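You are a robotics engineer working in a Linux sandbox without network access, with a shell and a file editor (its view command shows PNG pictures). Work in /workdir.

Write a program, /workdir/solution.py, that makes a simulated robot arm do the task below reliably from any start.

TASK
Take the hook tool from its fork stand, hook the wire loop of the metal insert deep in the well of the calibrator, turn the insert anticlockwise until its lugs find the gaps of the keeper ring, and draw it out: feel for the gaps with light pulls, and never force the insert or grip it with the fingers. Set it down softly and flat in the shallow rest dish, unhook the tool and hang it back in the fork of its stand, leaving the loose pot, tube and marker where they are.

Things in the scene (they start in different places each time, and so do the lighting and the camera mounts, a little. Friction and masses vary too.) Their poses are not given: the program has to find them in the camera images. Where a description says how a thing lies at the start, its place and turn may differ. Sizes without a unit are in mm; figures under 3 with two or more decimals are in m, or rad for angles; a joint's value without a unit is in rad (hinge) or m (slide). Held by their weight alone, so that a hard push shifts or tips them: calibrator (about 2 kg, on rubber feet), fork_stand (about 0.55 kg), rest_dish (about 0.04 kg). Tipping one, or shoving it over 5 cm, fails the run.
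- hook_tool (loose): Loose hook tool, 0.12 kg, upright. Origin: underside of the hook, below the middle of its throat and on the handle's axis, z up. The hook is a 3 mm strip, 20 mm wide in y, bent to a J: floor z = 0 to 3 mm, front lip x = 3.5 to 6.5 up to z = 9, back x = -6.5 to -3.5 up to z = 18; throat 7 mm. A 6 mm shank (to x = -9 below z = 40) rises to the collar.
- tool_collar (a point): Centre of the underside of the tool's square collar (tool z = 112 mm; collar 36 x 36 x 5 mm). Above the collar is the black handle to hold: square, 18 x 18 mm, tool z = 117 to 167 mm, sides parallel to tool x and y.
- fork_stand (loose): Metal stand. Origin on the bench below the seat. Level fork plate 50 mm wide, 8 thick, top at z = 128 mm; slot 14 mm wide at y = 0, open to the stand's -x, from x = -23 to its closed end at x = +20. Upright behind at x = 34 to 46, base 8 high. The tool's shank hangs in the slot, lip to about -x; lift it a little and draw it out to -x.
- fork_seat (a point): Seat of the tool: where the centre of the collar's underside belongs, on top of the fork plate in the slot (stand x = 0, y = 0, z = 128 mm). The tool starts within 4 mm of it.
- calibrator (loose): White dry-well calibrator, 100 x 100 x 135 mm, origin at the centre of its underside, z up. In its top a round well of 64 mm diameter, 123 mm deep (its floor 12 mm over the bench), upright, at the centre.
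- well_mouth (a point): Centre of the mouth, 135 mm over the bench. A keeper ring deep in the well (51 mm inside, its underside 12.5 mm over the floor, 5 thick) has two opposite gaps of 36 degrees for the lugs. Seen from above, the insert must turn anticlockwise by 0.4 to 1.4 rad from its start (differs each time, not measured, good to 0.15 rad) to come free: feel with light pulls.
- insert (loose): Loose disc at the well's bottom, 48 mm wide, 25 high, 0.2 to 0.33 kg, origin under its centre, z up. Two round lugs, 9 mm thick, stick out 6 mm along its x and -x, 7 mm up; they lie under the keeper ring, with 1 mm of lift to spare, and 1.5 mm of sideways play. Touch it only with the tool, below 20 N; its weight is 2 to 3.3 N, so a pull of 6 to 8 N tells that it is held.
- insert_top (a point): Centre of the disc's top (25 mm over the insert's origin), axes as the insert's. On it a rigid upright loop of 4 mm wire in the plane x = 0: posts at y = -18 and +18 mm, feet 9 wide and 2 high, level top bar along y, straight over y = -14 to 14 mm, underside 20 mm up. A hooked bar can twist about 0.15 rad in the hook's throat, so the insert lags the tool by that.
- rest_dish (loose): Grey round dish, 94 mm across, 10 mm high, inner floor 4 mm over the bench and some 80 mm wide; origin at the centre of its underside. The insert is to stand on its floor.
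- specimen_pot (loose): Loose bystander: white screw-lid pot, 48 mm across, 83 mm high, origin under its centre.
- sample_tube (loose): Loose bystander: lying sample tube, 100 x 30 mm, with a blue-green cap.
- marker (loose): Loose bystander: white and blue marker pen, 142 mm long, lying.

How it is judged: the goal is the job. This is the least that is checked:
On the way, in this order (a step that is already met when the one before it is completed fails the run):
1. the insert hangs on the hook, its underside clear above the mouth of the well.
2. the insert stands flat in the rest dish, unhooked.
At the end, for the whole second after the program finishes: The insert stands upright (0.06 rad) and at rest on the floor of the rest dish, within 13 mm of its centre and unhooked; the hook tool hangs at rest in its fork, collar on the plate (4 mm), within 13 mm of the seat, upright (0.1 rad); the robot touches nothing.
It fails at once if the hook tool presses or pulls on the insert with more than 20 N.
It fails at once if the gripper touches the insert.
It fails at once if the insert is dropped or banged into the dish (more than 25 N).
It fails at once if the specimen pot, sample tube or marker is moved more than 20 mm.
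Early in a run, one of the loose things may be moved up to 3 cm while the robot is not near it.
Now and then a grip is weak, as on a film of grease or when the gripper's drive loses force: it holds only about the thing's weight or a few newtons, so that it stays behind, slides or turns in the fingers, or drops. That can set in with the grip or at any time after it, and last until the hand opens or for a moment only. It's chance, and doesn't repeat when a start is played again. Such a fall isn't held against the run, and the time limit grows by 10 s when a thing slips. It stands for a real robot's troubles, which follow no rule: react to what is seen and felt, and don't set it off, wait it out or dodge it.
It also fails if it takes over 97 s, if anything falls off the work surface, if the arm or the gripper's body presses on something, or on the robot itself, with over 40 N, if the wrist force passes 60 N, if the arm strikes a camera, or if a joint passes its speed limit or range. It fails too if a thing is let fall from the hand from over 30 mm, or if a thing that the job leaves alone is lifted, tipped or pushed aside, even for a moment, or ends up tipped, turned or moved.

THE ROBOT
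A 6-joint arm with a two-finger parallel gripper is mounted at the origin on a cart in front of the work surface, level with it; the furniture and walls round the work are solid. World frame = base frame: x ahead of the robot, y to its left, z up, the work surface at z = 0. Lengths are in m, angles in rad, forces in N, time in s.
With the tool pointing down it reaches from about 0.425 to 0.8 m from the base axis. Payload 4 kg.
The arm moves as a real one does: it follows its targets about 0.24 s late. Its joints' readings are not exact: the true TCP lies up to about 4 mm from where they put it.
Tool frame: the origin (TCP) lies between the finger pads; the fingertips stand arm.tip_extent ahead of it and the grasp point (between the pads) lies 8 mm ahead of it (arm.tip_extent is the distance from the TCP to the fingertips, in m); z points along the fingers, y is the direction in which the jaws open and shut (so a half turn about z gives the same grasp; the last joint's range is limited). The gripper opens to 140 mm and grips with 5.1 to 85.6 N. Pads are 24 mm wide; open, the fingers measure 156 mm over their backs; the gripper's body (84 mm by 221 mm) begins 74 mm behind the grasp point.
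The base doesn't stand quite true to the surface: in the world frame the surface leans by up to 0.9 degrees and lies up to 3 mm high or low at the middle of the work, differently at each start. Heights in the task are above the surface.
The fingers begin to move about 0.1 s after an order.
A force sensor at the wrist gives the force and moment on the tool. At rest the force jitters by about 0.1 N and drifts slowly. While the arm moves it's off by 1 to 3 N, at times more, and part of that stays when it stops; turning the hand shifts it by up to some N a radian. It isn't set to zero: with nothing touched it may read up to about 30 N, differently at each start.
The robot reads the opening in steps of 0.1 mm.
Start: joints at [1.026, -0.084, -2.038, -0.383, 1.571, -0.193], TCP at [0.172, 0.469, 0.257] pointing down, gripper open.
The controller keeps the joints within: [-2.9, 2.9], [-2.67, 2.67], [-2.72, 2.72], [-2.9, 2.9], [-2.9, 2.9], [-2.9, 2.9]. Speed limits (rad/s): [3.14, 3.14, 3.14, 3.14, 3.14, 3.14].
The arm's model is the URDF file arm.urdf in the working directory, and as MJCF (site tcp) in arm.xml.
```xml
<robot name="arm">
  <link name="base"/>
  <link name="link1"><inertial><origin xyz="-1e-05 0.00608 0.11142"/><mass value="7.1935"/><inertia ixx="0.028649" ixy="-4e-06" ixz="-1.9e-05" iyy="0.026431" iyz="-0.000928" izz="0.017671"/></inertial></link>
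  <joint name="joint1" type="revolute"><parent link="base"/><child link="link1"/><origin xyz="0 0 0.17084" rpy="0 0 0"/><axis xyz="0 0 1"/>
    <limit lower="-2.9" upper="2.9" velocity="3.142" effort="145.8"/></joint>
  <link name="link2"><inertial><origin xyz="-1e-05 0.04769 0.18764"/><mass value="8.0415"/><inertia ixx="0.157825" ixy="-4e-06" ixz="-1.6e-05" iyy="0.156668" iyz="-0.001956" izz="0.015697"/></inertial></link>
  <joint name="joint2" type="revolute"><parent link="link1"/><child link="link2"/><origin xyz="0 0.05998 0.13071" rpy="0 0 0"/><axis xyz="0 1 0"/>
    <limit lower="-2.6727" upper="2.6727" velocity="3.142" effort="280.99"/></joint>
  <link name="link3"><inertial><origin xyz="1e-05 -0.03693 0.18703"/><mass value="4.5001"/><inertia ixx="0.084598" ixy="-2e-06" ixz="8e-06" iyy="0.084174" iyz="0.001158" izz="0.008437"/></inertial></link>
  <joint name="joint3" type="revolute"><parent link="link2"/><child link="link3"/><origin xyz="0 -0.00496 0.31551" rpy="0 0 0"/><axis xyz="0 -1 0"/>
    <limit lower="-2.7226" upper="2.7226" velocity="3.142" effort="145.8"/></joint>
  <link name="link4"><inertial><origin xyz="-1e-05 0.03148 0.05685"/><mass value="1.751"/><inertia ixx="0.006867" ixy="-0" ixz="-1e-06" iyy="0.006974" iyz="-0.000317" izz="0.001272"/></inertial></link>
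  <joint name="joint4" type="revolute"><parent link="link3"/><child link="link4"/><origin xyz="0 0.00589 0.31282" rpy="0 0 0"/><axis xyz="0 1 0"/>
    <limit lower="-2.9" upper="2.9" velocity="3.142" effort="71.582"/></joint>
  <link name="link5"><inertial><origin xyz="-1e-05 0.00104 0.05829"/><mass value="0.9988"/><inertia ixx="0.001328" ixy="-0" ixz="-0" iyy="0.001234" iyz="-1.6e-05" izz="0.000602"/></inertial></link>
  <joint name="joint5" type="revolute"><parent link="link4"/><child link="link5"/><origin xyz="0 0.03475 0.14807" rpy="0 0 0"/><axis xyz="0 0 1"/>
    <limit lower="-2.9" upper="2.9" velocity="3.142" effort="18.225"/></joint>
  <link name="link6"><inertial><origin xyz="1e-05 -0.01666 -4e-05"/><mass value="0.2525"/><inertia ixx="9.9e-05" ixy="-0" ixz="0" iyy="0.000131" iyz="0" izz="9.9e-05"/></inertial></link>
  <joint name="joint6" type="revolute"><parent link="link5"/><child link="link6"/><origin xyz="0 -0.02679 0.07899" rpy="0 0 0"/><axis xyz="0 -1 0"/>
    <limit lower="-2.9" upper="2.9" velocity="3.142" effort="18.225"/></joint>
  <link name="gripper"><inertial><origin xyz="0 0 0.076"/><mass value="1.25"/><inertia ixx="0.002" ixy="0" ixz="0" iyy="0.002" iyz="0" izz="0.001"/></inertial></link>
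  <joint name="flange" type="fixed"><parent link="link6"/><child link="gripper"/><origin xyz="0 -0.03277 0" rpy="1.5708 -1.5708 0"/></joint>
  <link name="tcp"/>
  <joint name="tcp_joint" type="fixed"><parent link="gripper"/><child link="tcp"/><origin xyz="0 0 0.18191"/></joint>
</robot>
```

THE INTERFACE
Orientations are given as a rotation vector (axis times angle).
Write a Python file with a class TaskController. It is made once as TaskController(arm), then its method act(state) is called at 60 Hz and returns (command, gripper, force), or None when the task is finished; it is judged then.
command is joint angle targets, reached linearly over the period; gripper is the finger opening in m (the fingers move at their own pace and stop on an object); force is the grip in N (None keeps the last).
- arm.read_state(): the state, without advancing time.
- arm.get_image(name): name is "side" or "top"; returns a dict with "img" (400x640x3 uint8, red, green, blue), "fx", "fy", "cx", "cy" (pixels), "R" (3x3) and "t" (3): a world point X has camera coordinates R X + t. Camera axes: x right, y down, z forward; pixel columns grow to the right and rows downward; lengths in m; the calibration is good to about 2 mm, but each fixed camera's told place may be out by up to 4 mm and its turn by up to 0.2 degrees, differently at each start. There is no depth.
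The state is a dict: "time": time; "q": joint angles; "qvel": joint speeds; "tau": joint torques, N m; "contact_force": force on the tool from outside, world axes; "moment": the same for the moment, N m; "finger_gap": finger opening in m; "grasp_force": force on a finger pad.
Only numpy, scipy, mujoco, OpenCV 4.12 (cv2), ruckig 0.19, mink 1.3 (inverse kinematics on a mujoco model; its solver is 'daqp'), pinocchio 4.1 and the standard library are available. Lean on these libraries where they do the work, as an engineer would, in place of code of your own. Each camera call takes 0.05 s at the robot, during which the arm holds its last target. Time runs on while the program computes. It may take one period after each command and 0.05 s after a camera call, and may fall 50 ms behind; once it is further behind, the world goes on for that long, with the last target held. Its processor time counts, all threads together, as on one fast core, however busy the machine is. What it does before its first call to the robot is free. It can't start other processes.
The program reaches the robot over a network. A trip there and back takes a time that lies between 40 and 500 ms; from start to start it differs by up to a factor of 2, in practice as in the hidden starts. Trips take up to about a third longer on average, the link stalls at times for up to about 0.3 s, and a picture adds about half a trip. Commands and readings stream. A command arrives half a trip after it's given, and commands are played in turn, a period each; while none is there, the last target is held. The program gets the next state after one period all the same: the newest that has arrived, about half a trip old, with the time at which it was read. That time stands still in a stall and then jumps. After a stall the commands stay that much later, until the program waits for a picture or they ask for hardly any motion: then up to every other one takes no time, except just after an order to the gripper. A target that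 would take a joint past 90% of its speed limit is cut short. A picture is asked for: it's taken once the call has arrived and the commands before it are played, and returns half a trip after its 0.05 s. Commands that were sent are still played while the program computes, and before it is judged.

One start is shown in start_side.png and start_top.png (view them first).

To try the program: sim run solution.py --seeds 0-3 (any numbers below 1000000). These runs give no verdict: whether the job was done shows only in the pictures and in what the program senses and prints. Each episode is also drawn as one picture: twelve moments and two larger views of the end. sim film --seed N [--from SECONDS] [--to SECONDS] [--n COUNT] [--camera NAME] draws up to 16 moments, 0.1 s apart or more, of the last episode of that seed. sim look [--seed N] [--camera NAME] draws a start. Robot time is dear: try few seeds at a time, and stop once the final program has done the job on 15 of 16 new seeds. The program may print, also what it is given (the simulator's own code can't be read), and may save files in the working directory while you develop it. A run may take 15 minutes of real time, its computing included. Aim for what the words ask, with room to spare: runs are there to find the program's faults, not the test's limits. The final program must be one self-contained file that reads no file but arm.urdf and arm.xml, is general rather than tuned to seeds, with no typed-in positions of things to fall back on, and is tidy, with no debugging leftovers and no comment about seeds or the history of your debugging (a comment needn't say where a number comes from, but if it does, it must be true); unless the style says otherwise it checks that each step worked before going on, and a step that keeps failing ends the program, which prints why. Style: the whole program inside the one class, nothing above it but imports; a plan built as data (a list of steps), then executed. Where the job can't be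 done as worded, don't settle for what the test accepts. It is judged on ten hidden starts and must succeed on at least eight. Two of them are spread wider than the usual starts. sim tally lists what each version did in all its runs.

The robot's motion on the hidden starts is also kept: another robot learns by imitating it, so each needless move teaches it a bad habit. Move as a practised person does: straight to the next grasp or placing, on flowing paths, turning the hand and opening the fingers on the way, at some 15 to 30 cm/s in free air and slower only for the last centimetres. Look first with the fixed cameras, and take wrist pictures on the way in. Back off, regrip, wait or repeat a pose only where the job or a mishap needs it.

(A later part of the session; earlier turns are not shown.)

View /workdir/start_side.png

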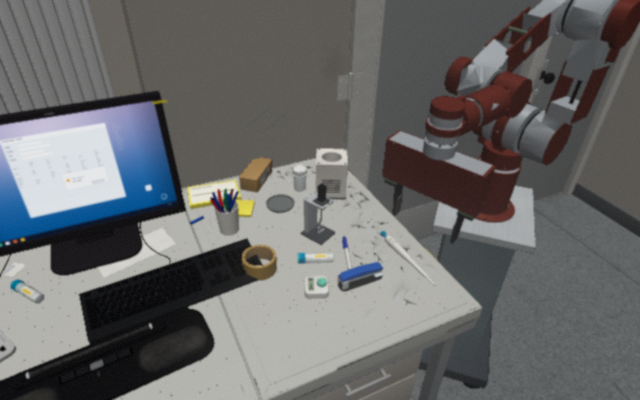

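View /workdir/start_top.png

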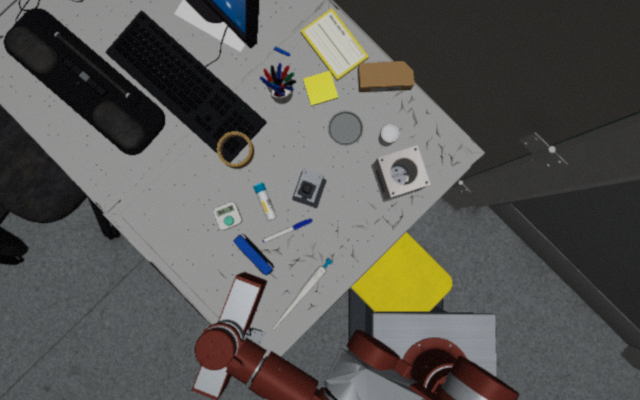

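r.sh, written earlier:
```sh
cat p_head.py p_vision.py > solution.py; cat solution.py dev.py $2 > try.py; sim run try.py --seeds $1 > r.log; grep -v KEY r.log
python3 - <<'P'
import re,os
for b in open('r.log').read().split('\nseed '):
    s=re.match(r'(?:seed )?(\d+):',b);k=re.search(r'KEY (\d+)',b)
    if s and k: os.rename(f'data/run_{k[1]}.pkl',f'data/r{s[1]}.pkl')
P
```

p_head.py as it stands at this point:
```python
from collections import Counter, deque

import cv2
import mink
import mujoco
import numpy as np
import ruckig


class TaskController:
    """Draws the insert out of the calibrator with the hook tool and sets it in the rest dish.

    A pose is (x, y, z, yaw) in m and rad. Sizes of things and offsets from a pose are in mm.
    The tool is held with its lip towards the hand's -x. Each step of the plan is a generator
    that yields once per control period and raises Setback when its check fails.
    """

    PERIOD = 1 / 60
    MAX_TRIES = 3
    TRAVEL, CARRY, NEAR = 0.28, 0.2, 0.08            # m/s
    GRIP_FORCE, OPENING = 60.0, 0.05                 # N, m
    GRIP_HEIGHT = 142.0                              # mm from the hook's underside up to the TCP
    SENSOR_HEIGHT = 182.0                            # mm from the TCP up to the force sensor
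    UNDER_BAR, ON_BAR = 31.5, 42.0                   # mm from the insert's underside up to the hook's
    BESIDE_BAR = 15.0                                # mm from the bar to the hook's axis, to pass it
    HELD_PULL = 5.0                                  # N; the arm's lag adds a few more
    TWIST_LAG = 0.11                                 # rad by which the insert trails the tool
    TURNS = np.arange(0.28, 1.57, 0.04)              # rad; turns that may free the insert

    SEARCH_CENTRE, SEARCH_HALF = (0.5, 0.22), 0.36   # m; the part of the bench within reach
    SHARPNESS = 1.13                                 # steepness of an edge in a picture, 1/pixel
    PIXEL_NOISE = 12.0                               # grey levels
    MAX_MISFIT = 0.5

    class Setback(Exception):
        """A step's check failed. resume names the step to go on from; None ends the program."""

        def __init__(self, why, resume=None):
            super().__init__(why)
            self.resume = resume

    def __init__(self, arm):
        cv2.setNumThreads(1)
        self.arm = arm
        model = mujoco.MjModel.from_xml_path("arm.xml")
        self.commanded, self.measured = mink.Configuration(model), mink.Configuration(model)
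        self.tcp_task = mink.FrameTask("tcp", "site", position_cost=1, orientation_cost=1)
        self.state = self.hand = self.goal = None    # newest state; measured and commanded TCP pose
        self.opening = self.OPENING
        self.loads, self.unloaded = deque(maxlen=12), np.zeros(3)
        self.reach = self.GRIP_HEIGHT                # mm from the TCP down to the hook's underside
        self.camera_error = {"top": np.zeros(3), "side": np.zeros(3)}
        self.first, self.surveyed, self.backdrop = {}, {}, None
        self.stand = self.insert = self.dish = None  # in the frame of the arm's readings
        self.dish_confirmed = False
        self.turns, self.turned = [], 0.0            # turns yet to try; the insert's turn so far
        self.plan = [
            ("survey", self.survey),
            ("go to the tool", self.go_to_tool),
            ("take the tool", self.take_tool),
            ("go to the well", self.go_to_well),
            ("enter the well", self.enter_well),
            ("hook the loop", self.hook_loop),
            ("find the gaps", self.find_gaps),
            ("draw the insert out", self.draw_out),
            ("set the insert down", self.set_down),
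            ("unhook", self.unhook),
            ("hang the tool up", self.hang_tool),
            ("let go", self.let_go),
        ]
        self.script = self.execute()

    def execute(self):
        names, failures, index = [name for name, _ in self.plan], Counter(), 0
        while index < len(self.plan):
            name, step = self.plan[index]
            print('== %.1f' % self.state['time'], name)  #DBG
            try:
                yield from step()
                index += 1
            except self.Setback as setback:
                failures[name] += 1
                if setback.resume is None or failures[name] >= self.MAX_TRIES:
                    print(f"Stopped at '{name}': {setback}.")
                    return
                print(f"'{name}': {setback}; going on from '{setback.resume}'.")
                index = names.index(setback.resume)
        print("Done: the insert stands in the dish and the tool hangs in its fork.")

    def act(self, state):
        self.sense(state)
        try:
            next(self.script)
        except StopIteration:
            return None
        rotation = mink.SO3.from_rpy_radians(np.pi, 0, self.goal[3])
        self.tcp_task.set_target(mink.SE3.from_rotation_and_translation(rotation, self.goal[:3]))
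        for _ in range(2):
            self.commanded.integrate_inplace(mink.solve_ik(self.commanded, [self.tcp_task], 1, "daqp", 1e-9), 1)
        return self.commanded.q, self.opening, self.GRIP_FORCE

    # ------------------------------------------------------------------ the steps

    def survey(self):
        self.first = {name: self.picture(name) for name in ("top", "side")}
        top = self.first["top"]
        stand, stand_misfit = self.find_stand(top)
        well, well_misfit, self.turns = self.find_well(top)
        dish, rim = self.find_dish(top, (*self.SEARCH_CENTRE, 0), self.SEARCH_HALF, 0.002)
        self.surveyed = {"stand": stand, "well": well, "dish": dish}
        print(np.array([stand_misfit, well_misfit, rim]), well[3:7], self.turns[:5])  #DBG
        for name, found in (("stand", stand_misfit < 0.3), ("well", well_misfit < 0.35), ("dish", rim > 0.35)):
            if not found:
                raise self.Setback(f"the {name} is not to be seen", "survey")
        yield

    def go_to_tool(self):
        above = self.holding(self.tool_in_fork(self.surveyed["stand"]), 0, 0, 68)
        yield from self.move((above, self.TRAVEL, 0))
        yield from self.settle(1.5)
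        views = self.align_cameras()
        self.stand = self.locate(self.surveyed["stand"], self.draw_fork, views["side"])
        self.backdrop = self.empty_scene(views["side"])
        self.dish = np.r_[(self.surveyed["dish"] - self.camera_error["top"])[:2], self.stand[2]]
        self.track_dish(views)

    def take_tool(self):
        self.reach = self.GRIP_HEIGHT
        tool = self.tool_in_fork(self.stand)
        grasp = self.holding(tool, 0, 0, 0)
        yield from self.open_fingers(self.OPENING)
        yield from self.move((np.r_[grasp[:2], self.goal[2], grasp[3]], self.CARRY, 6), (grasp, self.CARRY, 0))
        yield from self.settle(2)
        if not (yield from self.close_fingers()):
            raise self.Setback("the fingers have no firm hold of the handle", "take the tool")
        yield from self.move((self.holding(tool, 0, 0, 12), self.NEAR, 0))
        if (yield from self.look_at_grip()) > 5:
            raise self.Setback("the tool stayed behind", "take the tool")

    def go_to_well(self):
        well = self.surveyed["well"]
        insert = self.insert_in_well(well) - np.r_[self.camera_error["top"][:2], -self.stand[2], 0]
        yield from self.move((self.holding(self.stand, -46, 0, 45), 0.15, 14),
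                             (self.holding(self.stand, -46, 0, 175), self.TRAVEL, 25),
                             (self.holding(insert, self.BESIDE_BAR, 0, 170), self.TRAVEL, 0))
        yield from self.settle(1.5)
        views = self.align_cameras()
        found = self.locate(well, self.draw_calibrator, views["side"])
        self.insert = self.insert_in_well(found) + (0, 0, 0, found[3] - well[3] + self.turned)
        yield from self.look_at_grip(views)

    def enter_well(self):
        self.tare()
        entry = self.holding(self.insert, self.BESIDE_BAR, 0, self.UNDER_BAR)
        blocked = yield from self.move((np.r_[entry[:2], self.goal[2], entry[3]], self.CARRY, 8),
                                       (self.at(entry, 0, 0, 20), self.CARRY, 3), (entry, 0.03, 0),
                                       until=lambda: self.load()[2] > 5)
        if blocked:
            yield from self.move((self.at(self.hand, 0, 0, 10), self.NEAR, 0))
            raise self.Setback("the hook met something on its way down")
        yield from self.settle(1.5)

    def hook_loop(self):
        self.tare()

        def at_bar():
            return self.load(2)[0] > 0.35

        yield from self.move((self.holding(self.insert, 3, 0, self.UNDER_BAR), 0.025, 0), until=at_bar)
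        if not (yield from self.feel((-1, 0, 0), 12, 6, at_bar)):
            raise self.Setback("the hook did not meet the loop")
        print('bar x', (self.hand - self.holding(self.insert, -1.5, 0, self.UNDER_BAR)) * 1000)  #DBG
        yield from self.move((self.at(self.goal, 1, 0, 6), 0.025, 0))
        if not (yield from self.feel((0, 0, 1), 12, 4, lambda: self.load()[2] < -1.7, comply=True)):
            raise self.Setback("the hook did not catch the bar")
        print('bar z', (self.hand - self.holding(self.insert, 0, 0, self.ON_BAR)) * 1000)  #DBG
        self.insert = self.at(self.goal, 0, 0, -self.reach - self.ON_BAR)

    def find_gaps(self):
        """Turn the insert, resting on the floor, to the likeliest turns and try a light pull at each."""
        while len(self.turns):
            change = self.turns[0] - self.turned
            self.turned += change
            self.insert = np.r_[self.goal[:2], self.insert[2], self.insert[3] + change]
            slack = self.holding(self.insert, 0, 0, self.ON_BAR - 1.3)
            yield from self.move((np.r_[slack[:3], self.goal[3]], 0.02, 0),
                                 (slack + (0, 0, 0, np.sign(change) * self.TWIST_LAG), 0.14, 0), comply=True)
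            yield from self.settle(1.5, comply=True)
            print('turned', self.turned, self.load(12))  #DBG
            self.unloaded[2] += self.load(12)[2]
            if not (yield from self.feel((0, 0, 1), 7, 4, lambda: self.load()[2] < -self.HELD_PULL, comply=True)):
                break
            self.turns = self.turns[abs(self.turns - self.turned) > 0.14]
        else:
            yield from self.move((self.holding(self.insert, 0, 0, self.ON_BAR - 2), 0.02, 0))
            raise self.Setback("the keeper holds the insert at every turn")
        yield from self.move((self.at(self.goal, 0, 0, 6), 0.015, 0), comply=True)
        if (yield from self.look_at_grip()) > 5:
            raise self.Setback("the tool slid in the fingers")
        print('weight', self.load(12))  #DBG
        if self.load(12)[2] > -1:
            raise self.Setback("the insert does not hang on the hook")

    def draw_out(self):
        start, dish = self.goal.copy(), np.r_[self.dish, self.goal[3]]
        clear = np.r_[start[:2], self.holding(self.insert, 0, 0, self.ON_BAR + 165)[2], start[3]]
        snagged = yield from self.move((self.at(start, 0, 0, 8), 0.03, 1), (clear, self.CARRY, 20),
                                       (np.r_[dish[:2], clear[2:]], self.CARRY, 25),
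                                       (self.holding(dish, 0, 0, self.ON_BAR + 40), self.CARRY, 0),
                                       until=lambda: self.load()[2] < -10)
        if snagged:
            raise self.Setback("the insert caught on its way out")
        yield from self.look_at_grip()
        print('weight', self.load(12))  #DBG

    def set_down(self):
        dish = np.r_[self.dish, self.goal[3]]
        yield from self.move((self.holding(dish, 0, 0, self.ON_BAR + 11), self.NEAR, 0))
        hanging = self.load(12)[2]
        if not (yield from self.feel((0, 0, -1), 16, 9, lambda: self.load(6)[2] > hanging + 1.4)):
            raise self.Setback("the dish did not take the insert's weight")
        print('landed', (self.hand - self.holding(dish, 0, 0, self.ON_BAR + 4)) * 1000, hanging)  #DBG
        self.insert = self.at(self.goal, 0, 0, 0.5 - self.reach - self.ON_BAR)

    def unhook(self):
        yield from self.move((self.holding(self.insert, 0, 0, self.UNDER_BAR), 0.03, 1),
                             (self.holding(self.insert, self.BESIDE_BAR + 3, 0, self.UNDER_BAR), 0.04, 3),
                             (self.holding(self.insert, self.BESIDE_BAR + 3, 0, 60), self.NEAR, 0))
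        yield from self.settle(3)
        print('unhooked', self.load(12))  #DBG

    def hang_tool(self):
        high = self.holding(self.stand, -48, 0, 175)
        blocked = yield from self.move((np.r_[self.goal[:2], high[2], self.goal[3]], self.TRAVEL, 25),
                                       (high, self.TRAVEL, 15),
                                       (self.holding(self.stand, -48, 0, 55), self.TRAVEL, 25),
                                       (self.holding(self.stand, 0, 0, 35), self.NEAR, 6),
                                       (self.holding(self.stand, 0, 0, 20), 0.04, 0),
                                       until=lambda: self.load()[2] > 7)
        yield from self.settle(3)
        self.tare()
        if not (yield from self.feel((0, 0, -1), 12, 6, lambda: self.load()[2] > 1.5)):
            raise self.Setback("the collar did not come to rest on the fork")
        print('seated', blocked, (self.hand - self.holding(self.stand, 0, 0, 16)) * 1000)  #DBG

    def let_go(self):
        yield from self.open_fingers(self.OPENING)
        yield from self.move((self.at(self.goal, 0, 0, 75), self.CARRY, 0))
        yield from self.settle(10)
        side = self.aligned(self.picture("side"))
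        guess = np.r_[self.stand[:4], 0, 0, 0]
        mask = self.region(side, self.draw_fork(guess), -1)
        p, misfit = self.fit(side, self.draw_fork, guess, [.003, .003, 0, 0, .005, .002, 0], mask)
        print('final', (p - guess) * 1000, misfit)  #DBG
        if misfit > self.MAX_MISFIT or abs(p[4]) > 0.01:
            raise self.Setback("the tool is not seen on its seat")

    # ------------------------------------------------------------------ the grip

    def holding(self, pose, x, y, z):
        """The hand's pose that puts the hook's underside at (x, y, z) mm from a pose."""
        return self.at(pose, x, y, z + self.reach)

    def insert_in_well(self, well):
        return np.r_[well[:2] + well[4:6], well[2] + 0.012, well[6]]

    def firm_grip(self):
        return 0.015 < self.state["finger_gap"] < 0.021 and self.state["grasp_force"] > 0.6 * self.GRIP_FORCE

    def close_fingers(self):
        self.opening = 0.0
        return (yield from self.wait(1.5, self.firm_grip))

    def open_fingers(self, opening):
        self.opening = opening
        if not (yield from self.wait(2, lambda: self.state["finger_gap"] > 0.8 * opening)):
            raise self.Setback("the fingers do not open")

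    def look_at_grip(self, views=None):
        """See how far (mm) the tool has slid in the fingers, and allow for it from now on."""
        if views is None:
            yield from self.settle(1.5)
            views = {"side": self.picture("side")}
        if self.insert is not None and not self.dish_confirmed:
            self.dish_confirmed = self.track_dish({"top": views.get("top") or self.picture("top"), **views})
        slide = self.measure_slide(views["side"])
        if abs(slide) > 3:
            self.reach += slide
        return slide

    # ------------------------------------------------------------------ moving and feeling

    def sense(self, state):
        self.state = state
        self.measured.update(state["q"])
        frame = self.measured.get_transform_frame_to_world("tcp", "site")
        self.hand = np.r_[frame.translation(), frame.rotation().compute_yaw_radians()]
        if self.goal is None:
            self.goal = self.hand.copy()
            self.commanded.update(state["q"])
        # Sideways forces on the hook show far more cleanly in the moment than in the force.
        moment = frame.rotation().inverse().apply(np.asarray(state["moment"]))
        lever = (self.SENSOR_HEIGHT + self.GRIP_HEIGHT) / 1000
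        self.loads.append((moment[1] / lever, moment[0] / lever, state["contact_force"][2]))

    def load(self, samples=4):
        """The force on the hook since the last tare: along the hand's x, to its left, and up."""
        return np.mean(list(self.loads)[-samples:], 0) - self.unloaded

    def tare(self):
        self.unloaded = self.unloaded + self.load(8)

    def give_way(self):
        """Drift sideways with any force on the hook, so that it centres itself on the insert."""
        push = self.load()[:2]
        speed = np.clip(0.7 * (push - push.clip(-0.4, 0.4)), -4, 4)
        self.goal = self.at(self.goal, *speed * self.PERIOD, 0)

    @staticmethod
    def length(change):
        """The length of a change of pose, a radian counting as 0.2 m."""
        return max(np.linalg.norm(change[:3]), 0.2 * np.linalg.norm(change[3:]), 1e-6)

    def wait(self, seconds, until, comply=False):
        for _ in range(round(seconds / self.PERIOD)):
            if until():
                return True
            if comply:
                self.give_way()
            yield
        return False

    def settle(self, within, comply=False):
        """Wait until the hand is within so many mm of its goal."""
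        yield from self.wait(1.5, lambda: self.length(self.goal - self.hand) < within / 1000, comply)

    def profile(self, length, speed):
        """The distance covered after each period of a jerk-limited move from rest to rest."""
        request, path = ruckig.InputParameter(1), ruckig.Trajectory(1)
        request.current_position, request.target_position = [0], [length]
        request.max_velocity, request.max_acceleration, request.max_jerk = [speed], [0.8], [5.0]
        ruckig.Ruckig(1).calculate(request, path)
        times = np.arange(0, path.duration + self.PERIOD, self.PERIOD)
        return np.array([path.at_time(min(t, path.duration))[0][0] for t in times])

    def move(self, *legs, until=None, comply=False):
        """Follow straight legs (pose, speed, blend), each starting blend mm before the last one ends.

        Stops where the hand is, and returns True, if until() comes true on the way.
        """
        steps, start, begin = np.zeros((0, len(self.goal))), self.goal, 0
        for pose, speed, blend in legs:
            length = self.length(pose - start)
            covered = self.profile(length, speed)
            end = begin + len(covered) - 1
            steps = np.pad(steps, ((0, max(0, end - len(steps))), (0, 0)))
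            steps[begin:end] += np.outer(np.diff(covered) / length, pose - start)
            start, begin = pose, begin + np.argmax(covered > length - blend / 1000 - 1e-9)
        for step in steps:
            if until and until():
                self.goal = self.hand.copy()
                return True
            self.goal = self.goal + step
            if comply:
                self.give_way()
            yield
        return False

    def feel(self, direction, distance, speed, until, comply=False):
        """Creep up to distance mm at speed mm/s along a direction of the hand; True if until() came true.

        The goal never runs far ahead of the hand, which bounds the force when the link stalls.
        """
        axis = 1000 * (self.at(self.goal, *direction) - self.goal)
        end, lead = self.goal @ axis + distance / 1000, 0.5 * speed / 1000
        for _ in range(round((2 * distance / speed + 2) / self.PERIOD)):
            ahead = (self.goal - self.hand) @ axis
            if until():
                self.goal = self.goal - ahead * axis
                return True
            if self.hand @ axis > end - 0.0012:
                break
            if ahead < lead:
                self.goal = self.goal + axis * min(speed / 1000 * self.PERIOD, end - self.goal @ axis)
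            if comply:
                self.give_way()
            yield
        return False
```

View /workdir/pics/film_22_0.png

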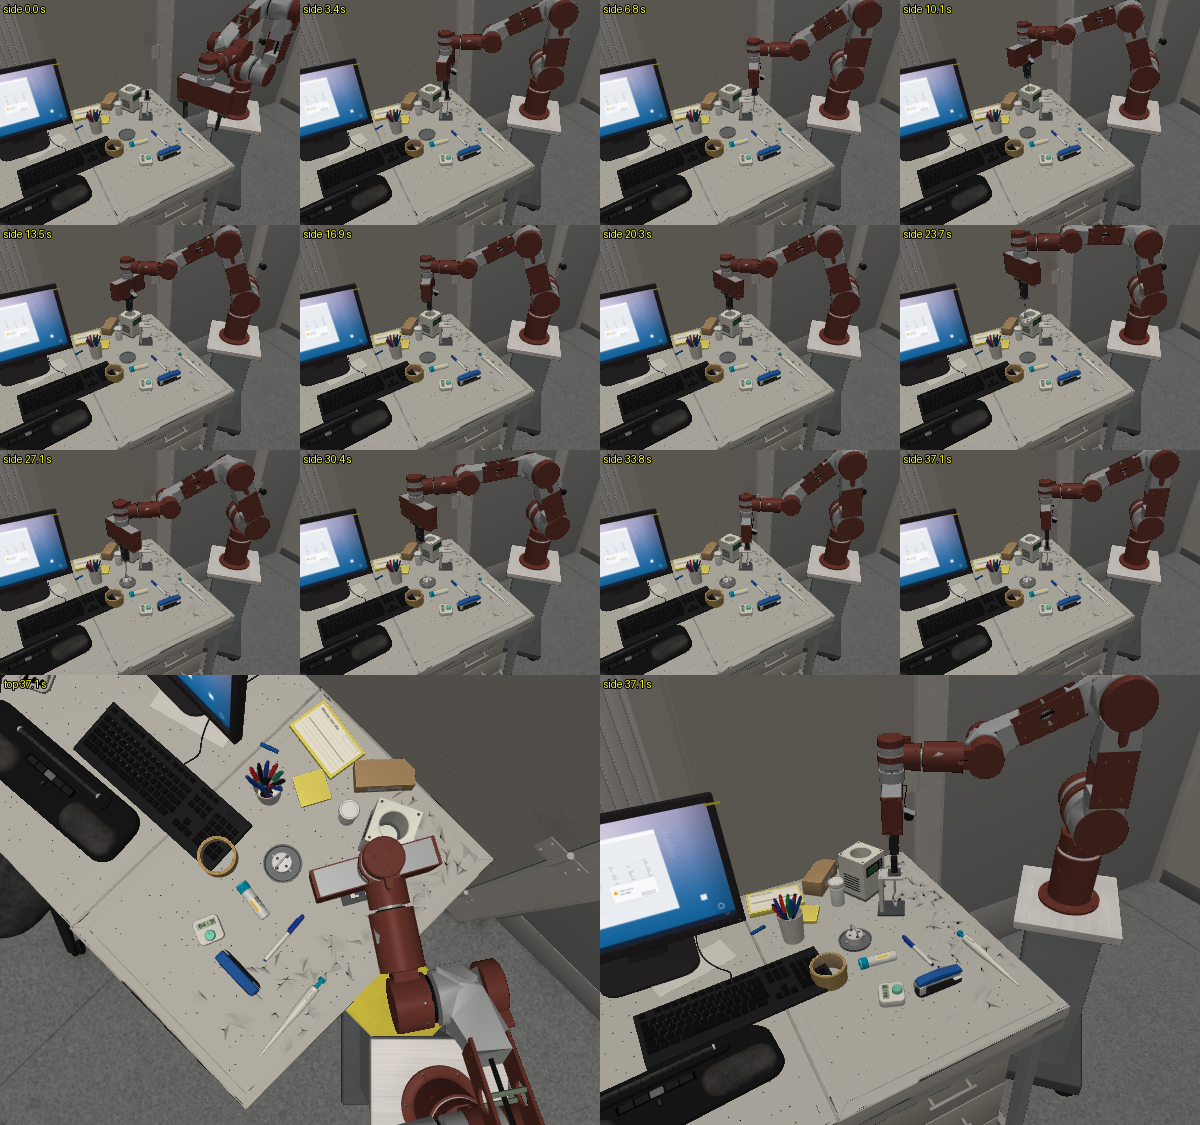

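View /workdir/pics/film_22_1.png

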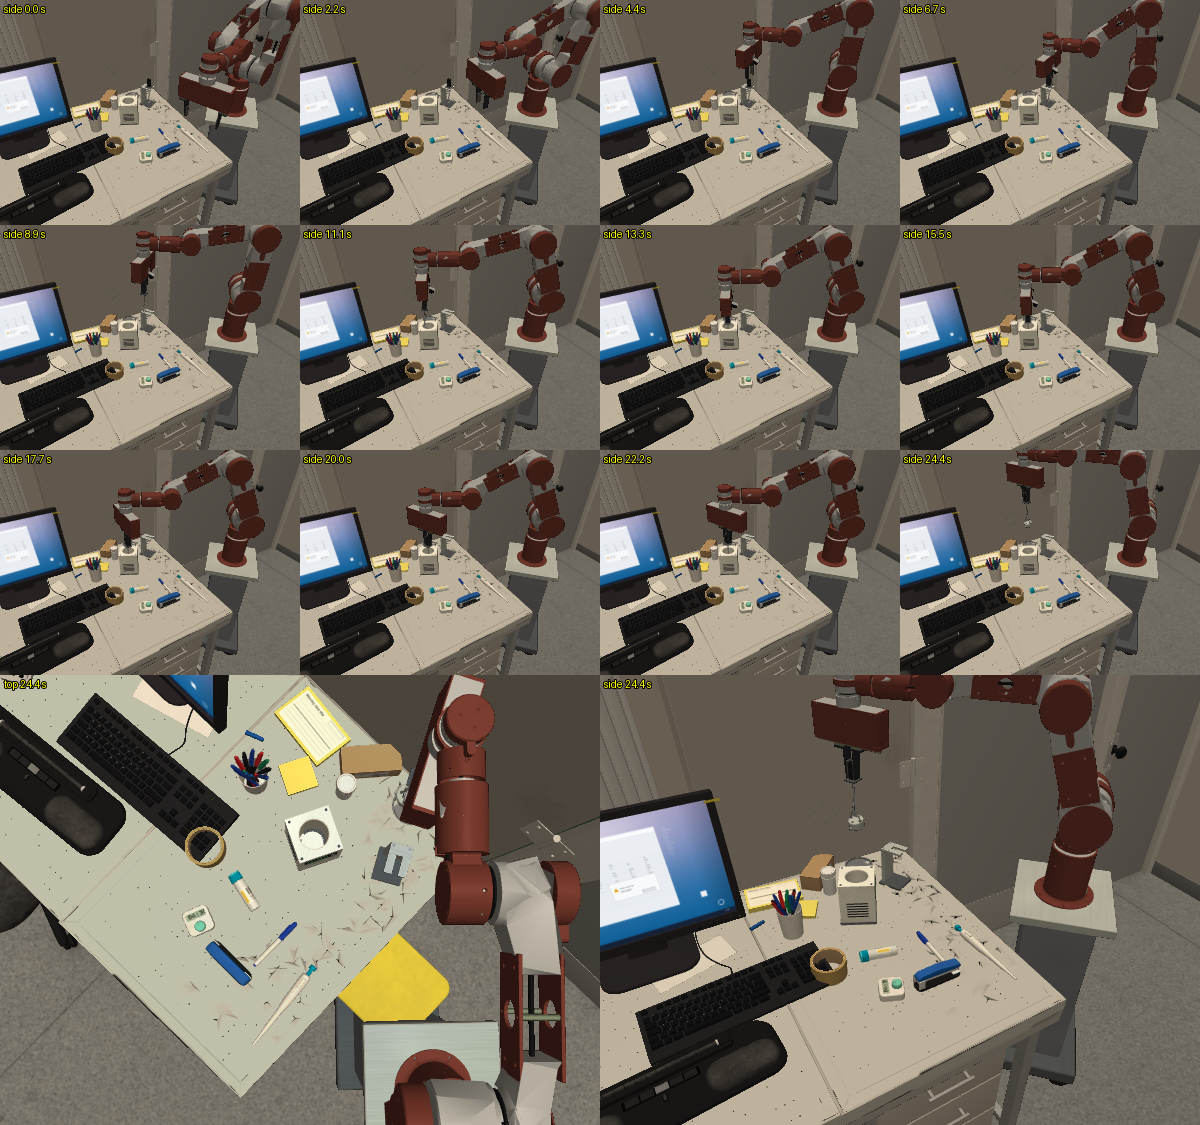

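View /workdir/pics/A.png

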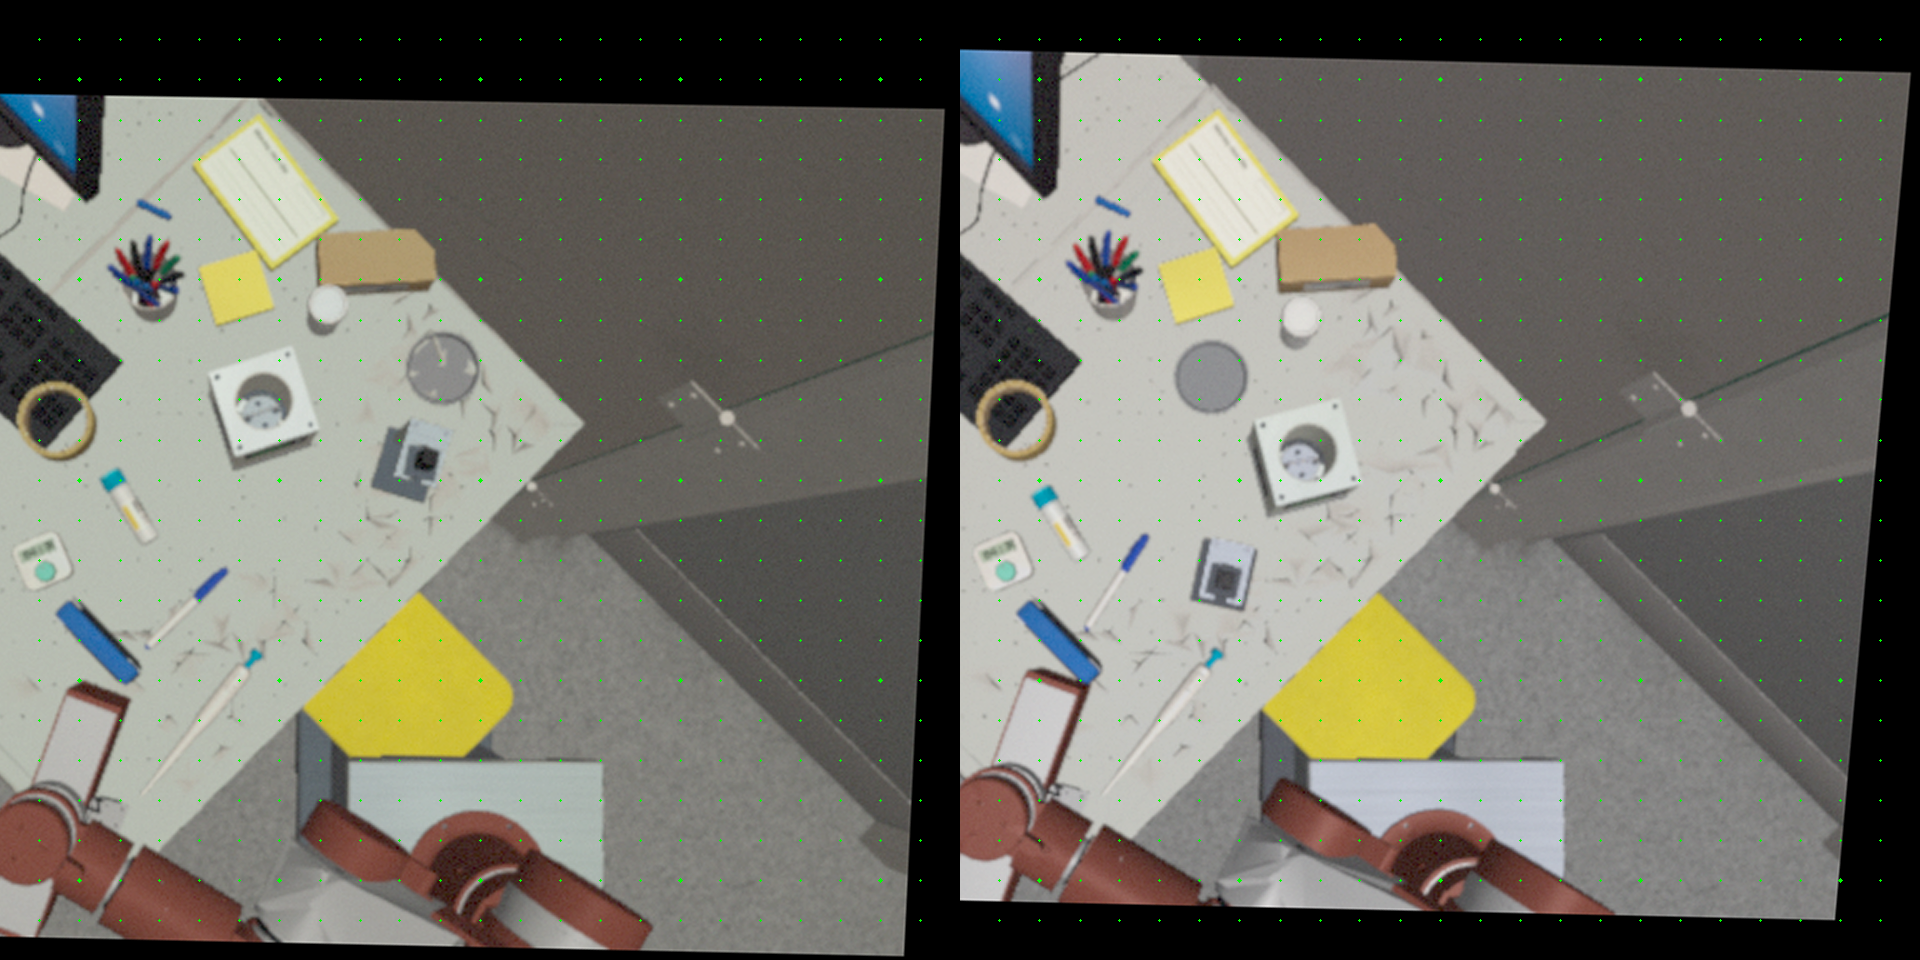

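```bash
cd /workdir; python3 - <<'E'
s=open('p_head.py').read()
s=s.replace("start, dish = self.goal.copy(), np.r_[self.dish, self.goal[3]]","start, dish = self.goal.copy(), np.r_[self.dish, self.yaw_at_dish()]")
s=s.replace("(np.r_[dish[:2], clear[2:]], self.CARRY, 25)","(np.r_[dish[:2], clear[2], dish[3]], self.CARRY, 25)")
s=s.replace('''    def firm_grip''','''    def yaw_at_dish(self):
        """The yaw nearest the stand's that keeps the gripper's long body off the cupboard on the way."""
        yaws = self.stand[3] + np.linspace(-1.6, 1.6, 65)
        along = np.linspace(0, 1, 11)[:, None]
        bearing, distance = self.CUPBOARD
        centre = (self.goal[:2] + along * (self.dish - self.goal[:3])[:2]) @ (np.cos(bearing), np.sin(bearing))
        angle = self.goal[3] + along * (yaws - self.goal[3]) - bearing
        excess = (centre[:, None] + 0.111 * abs(np.sin(angle)) + 0.025 * abs(np.cos(angle)) - distance).clip(0)
        return yaws[np.argmin(1000 * excess.sum(0) + abs(yaws - self.stand[3]))]

    def firm_grip''')
s=s.replace('''
    SEARCH_CENTRE,''','''    CUPBOARD = (-np.pi / 4, 0.5)                     # rad, m; the fixed cupboard is just beyond this plane

    SEARCH_CENTRE,''',1)
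s=s.replace("[.003, .003, 0, 0, .005, .002, 0]","[.003, 0, .003, 0, .005, .0005, 0]")
open('p_head.py','w').write(s)
E
sh r.sh 1,4-14 > o.log 2>&1 || cat o.log; grep -vE '==|^    (top|side)|drawn|printed' o.log | cut -c1-170
```

```text
seed 1: ran (42.35 s, 0.8 s of it while the program computed)
  peaks (forces smoothed over 0.04 s; joint_speed as a share of its limit): {'wrist_N': 16.33, 'joint_speed': 0.28}
    [0.1  0.08 0.87] [ 0.31 -0.   -0.    0.32] [0.8  0.84 0.76 0.88 0.72]
    locate [ 511.53   90.17   -2.47 -296.84] [-2.54  0.43 -0.  ] moved [ 0.12 -0.88 -0.   62.42]
    dish top [ 23.02 -10.04   0.  ] 0.79
    slide [ -0.92   0.     0.     0.    -1.02 -11.14] 0.12383195227848241
    'take the tool': the tool stayed behind; going on from 'take the tool'.
    slide [-0.95  0.    0.    0.   -0.42 -0.41] 0.11909740567922109
    locate [580.43 271.56  -3.15 312.97] [-0.48  0.11 -0.  ] moved [ 0.07  0.12  0.   -3.81]
    dish top [ 22.58 -10.33   0.  ] 0.84
    slide [-1.64  0.    0.    0.    0.59 -3.25] 0.1942536113948737
    bar x [2.98 1.07 0.06 0.07]
    bar z [ 2.14  0.67  0.56 -0.01]
    turned 0.7999999999999998 [-0.16  0.15  0.12]
    slide [-1.73  0.    0.    0.   -0.24 -2.65] 0.10869456290443337
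    weight [-0.09  0.17 -2.4 ]
    slide [-1.56  0.    0.    0.    0.5  -2.48] 0.1576101351998865
    weight [ 0.21 -0.02 -2.33]
    landed [ 0.51 -0.04 -1.42 -0.07] -2.0509899313586324
    unhooked [-1.81  1.71 -3.63]
    seated False [ 0.02  0.01  0.31 -0.02]
    final [-2.5   0.    0.1   0.    1.14 -0.07  0.  ] 0.13665498601333503
    Done: the insert stands in the dish and the tool hangs in its fork.
seed 4: ran (42.09 s, 0.83 s of it while the program computed)
  peaks (forces smoothed over 0.04 s; joint_speed as a share of its limit): {'wrist_N': 18.84, 'joint_speed': 0.27}
    [0.12 0.13 0.8 ] [-0.3  -0.   -0.   -0.31] [0.88 0.84 0.92 0.96 0.8 ]
    locate [356.31 352.25   1.78 371.41] [-0.48  0.05 -0.  ] moved [-0.08 -0.26  0.   16.18]
    dish top [-0.33  0.21  0.  ] 0.8
    slide [ -1.65   0.     0.     0.     0.03 -10.59] 0.15314262867484868
    'take the tool': the tool stayed behind; going on from 'take the tool'.
    slide [ -1.66   0.     0.     0.    -0.27 -10.69] 0.15893489704022531
    'take the tool': the tool stayed behind; going on from 'take the tool'.
    slide [-1.8   0.    0.    0.   -0.14  0.3 ] 0.15218322503511442
    locate [ 552.16  253.68   -0.36 -295.77] [ 0.18  0.02 -0.  ] moved [ 0.04  0.14 -0.    3.52]
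    dish top [13.88 -7.76  0.  ] 0.53
    slide [-0.85  0.    0.    0.    0.09 -0.77] 0.17002248931586722
    bar x [ 2.75 -0.91  0.06 -0.08]
    bar z [ 1.83 -0.84  1.52 -0.03]
    turned 0.8799999999999997 [0.26 0.6  0.81]
    slide [-0.9   0.    0.    0.   -0.96 -0.38] 0.13341264085002397
    weight [ 0.03  0.64 -3.39]
    slide [-1.22  0.    0.    0.    1.16 -1.38] 0.1451505262318942
    weight [ 0.02  0.08 -3.57]
    landed [ 0.61 -0.01 -1.47 -0.06] -3.125005921491363
    unhooked [-2.    3.04 -5.21]
    seated False [0.29 0.21 0.28 0.01]
    final [-2.29  0.    1.48  0.    1.31 -1.49  0.  ] 0.09927863370962857
    Done: the insert stands in the dish and the tool hangs in its fork.
seed 5: ran (16.38 s, 0.75 s of it while the program computed)
  peaks (forces smoothed over 0.04 s; joint_speed as a share of its limit): {'wrist_N': 2.43, 'joint_speed': 0.27}
    [0.09 0.15 0.67] [-0.15 -0.    0.   -0.21] [0.96 0.92 1.   0.88 1.04]
    locate [486.32 177.29  -5.25 -90.21] [-2.05  0.48  0.  ] moved [ 0.29 -0.46 -0.   60.97]
    dish top [-2.8   0.34  0.  ] 0.53
    slide [-1.88  0.    0.    0.    1.19 -0.58] 0.10557140100745815
    locate [ 438.33  369.45   -3.3  -153.37] [-0.57 -0.18 -0.  ] moved [-0.08  0.02  0.    0.5 ]
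    dish top [-26.21  11.81   0.  ] 0.62
    slide [-0.28  0.    0.    0.    0.29  0.37] 0.20590010945359874
    Stopped at 'hook the loop': the hook did not meet the loop.
seed 6: ran (37.06 s, 0.77 s of it while the program computed)
  peaks (forces smoothed over 0.04 s; joint_speed as a share of its limit): {'wrist_N': 6.01, 'joint_speed': 0.32}
    [0.08 0.14 0.76] [-0.08 -0.   -0.   -0.04] [0.48 0.52 0.44 0.56 0.4 ]
    locate [ 406.42  246.02   -1.17 -358.62] [-0.86  0.04 -0.  ] moved [-0.24 -0.31  0.   60.33]
    dish top [ 0.2  -0.07  0.  ] 0.76
    slide [-0.84  0.    0.    0.    0.17 -0.25] 0.10164856148199207
    locate [498.79  67.71  -3.2  -84.51] [-0.11  0.55  0.  ] moved [-0.62  0.06 -0.   -6.96]
    dish top [23.55 -3.04  0.  ] 0.78
    slide [-1.48  0.    0.    0.    1.52 -1.87] 0.1697208412579845
    bar x [ 2.91 -0.08  0.09 -0.01]
    bar z [ 2.03 -0.07  1.42 -0.06]
    turned 0.4799999999999999 [0.52 0.18 0.1 ]
    slide [ 0.1   0.    0.    0.   -2.66 -0.21] 0.11245940803832769
    weight [ 0.38  0.2  -2.15]
    slide [ 0.32  0.    0.    0.   -1.56  2.79] 0.12596179756666967
    weight [-0.13 -0.15 -2.07]
    landed [ 0.53  0.24 -1.53  0.03] -1.5569429063866314
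    unhooked [-0.14 -0.12 -0.25]
    seated False [0.35 0.14 0.32 0.04]
    final [-1.2   0.   -2.56  0.    0.36  1.67  0.  ] 0.13567504034055194
    Done: the insert stands in the dish and the tool hangs in its fork.
seed 7: ran (35.94 s, 0.7 s of it while the program computed)
  peaks (forces smoothed over 0.04 s; joint_speed as a share of its limit): {'wrist_N': 5.07, 'joint_speed': 0.31}
    [0.1  0.13 0.82] [-0.19  0.    0.   -0.22] [0.76 0.8  0.72 0.84 0.88]
    locate [405.46 212.03  -2.7  397.59] [-0.96  0.21 -0.  ] moved [ -0.21  -0.09   0.   -45.81]
    dish top [ 0.44 -0.08  0.  ] 0.82
    slide [-1.17  0.    0.    0.    0.05 -2.22] 0.1192516314809592
    locate [ 580.18  220.7    -3.21 -189.88] [-1.38  0.23 -0.  ] moved [ 0.01 -0.02  0.   -7.5 ]
    dish top [-13.37  -7.69   0.  ] 0.81
    slide [-0.71  0.    0.    0.    1.63 -2.21] 0.17489070183677646
    bar x [-1.76  0.37  0.04 -0.02]
    bar z [-2.63  0.44  2.85 -0.04]
    turned 0.7599999999999998 [-0.41 -0.    0.59]
    slide [-1.06  0.    0.    0.   -0.25 -0.69] 0.11694339320227244
    weight [-0.52  0.08 -2.46]
    slide [-1.37  0.    0.    0.    1.63 -2.07] 0.2357054039989537
    weight [-0.31  0.02 -2.17]
    landed [0.48 0.25 3.43 0.  ] -1.7601104642593222
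    unhooked [-0.41  0.01 -0.1 ]
    seated False [0.25 0.08 0.34 0.08]
    final [-2.17  0.   -0.52  0.    2.05 -1.55  0.  ] 0.11162277108708991
    Done: the insert stands in the dish and the tool hangs in its fork.
seed 8: ran (37.95 s, 0.74 s of it while the program computed)
  peaks (forces smoothed over 0.04 s; joint_speed as a share of its limit): {'wrist_N': 6.58, 'joint_speed': 0.38}
    [0.1  0.09 0.76] [ 0.2  -0.   -0.    0.15] [0.68 0.72 0.64 0.76 0.8 ]
    locate [ 363.87  226.12   -1.34 -195.33] [-0.69  0.11  0.  ] moved [ 0.17 -0.16  0.   27.23]
    dish top [15.46  3.12  0.  ] 0.77
    slide [-0.69  0.    0.    0.    0.38 -0.99] 0.11103642152079718
    locate [545.14 102.91  -3.28 201.61] [0.69 0.57 0.  ] moved [ 0.08  0.12 -0.    2.68]
    dish top [15.47  3.06  0.  ] 0.77
    slide [-0.53  0.    0.    0.    1.28 -2.  ] 0.1564875434371213
    bar x [ 1.44  0.19  0.09 -0.05]
    bar z [ 0.56  0.11  2.06 -0.02]
    turned 0.6799999999999998 [ 0.   -0.    0.19]
    slide [-0.99  0.    0.    0.   -1.65 -1.67] 0.0844927865883509
    weight [-0.06  0.06 -2.32]
    slide [-0.86  0.    0.    0.    0.46  0.89] 0.16295784909861638
    weight [ 0.08  0.04 -2.29]
    landed [ 0.46  0.23 -0.88 -0.01] -1.68371446276302
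    unhooked [0.05 0.01 0.49]
    seated False [0.38 0.14 0.3  0.01]
    final [ 0.51  0.   -1.64  0.    0.82 -3.28  0.  ] 0.0976469937268638
    Done: the insert stands in the dish and the tool hangs in its fork.
seed 9: ran (13.82 s, 0.73 s of it while the program computed)
  peaks (forces smoothed over 0.04 s; joint_speed as a share of its limit): {'wrist_N': 15.32, 'joint_speed': 0.28}
    [0.08 0.08 0.63] [ 0.19 -0.   -0.    0.18] [0.56 0.52 0.6  0.48 0.64]
    locate [ 407.47  319.37   -4.66 -147.76] [-0.92 -0.01  0.  ] moved [ 0.13 -0.56 -0.   64.5 ]
    dish top [ 2.02 -0.12  0.  ] 0.61
    slide [-1.04  0.    0.    0.   -0.89  0.76] 0.10492250114023609
    locate [654.41  92.01  -6.19 194.93] [-0.22  1.06  0.  ] moved [ 0.14  0.09  0.   -2.34]
    dish top [2.04 0.65 0.  ] 0.61
    slide [-0.1   0.    0.    0.   -0.15 -1.87] 0.17563747836756802
    Stopped at 'enter the well': the hook met something on its way down.
seed 10: ran (39.13 s, 0.74 s of it while the program computed)
  peaks (forces smoothed over 0.04 s; joint_speed as a share of its limit): {'wrist_N': 7.33, 'joint_speed': 0.28}
    [0.09 0.12 0.86] [-0.25 -0.    0.   -0.28] [1.04 1.08 1.   1.12 0.96]
    locate [ 371.62  280.79   -1.5  -285.03] [-1.23  0.03 -0.  ] moved [ 0.13 -0.34 -0.   31.06]
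    dish top [ 0.24 -0.33  0.  ] 0.87
    slide [-1.03  0.    0.    0.    0.22  0.36] 0.09802161498833602
    locate [ 540.79  248.32   -4.12 -248.78] [-1.23  0.18 -0.  ] moved [-0.04  0.1  -0.    3.49]
    dish top [  6.74 -19.91   0.  ] 0.85
    slide [-0.96  0.    0.    0.    1.59 -0.79] 0.17524055698297708
    bar x [ 2.12 -0.64  0.05 -0.09]
    bar z [ 1.34 -0.59  1.64 -0.01]
    turned 1.0399999999999996 [-0.56  0.46 -0.06]
    slide [-0.73  0.    0.    0.   -1.29 -0.97] 0.1271059317436679
    weight [-0.78  0.61 -2.92]
    slide [-0.8   0.    0.    0.    1.08 -0.83] 0.18584414825425757
    weight [ 0.05  0.01 -2.71]
    landed [ 0.66 -0.12 -3.19  0.01] -2.2318626035312374
    unhooked [0.05 0.01 0.16]
    seated False [ 0.36  0.13  0.37 -0.15]
    final [-1.38  0.   -2.97  0.   -1.01  1.67  0.  ] 0.13268148796195087
    Done: the insert stands in the dish and the tool hangs in its fork.
seed 11: ran (37.12 s, 0.8 s of it while the program computed)
  peaks (forces smoothed over 0.04 s; joint_speed as a share of its limit): {'wrist_N': 5.11, 'joint_speed': 0.32}
    [0.1  0.14 0.94] [-0.33  0.   -0.   -0.32] [1.   0.96 1.04 0.92 1.08]
    locate [492.87 122.02  -3.84 134.89] [1.65 0.6  0.  ] moved [ 0.02 -0.04 -0.   -0.89]
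    dish top [ 0.99 -0.65  0.  ] 0.95
    slide [-0.44  0.    0.    0.    1.26 -3.59] 0.0968307019602099
    locate [ 468.94  357.92   -6.38 -330.26] [ 0.7  -0.17 -0.  ] moved [0.09 0.17 0.   8.97]
    dish top [-7.68 24.85  0.  ] 0.96
    slide [-1.31  0.    0.    0.    1.3   0.06] 0.11056067739316956
    bar x [ 0.61 -0.25  0.08 -0.16]
    bar z [-0.21 -0.27  2.62 -0.  ]
    turned 0.9999999999999997 [-0.27 -0.19  0.27]
    slide [-0.65  0.    0.    0.   -0.12 -1.9 ] 0.10022159132389033
    weight [-0.19 -0.03 -2.09]
    slide [ 0.59  0.    0.    0.    0.67 -0.08] 0.17123052631579375
    weight [ 0.01 -0.05 -1.8 ]
    landed [ 0.58  0.07  1.02 -0.03] -1.4629146245286933
    unhooked [-0.05 -0.03  0.26]
    seated False [0.44 0.06 0.4  0.1 ]
    final [-0.61  0.    0.43  0.    1.83 -0.03  0.  ] 0.0758749455521582
    Done: the insert stands in the dish and the tool hangs in its fork.
seed 12: ran (38.08 s, 0.71 s of it while the program computed)
  peaks (forces smoothed over 0.04 s; joint_speed as a share of its limit): {'wrist_N': 6.2, 'joint_speed': 0.3}
    [0.09 0.09 0.89] [-0.23  0.   -0.   -0.22] [0.52 0.48 0.56 0.6  0.44]
    locate [459.46  94.77  -0.07 -22.62] [-0.74  0.01  0.  ] moved [ 0.07 -0.47  0.   16.31]
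    dish top [-12.98   9.07   0.  ] 0.88
    slide [-0.5   0.    0.    0.    0.47 -2.86] 0.0965031193956379
    locate [ 600.95  217.36   -0.08 -226.27] [-1.43  0.01 -0.  ] moved [-0.09  0.08 -0.   -2.09]
    dish top [-12.95   9.03   0.  ] 0.88
    slide [-0.23  0.    0.    0.    1.71 -1.63] 0.170738083617733
    bar x [-0.83  0.18  0.05  0.03]
    bar z [-1.67  0.2   1.47 -0.07]
    turned 0.5199999999999999 [-0.97  0.25  0.46]
    slide [-0.18  0.    0.    0.    0.03  0.  ] 0.12463704881485548
    weight [-0.84  0.38 -3.26]
    slide [-0.15  0.    0.    0.    1.39 -1.49] 0.11376168210709671
    weight [-0.21  0.08 -3.49]
    landed [ 0.67  0.36 -1.27 -0.03] -2.4951461050030987
    unhooked [-0.28  0.08 -0.53]
    seated False [ 0.34 -0.01  0.27  0.04]
    final [-1.04  0.    0.18  0.    1.06 -4.93  0.  ] 0.09491224091673925
    Done: the insert stands in the dish and the tool hangs in its fork.
seed 13: ran (36.07 s, 0.72 s of it while the program computed)
  peaks (forces smoothed over 0.04 s; joint_speed as a share of its limit): {'wrist_N': 5.37, 'joint_speed': 0.25}
    [0.09 0.17 0.83] [-0.17 -0.    0.   -0.12] [0.52 0.56 0.6  0.48 0.44]
    locate [458.08 248.8   -2.33  18.71] [-4.09  0.08 -0.  ] moved [ 0.34 -0.45  0.   42.93]
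    dish top [ -6.17 -27.14   0.  ] 0.83
    slide [-1.26  0.    0.    0.   -1.63 -0.04] 0.11941060184118123
    locate [ 445.39  390.04   -1.4  -166.05] [-3.05 -0.1  -0.  ] moved [-0.07  0.05 -0.   -1.57]
    dish top [ -6.27 -27.15   0.  ] 0.83
    slide [-1.56  0.    0.    0.   -0.47 -0.14] 0.13436052124368106
    bar x [ 1.67 -0.26  0.05 -0.09]
    bar z [ 0.87 -0.35  0.65  0.04]
    turned 0.5199999999999999 [0.17 0.07 0.5 ]
    slide [-1.89  0.    0.    0.   -0.67  0.01] 0.1840006949637762
    weight [-0.01  0.05 -3.18]
    slide [-1.59  0.    0.    0.   -0.05 -0.91] 0.15393298661702348
    weight [ 0.05 -0.   -3.13]
    landed [ 0.61  0.09 -1.1   0.05] -2.670815056790457
    unhooked [0.03 0.   0.13]
    seated False [0.26 0.08 0.32 0.02]
    final [-2.13  0.   -0.63  0.   -0.89 -1.44  0.  ] 0.09415345104436562
    Done: the insert stands in the dish and the tool hangs in its fork.
seed 14: ran (14.92 s, 0.68 s of it while the program computed)
  peaks (forces smoothed over 0.04 s; joint_speed as a share of its limit): {'wrist_N': 2.43, 'joint_speed': 0.28}
    [0.08 0.12 0.92] [0.25 0.   0.   0.17] [1.12 1.16 1.08 1.2  1.04]
    locate [ 371.24  269.28   -3.02 -217.87] [-0.82  0.11  0.  ] moved [-0.01 -0.18 -0.   -1.92]
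    dish top [ 0.73 -0.12  0.  ] 0.93
    slide [-0.66  0.    0.    0.   -0.65  1.  ] 0.1062741586651166
    locate [516.39 173.66  -2.68 252.99] [0.55 0.29 0.  ] moved [0.07 0.08 0.   1.48]
    dish top [20.48 -6.8   0.  ] 0.7
    slide [ 0.17  0.    0.    0.   -0.68 -2.33] 0.17586475956890665
    Stopped at 'hook the loop': the hook did not meet the loop.
12 run
```

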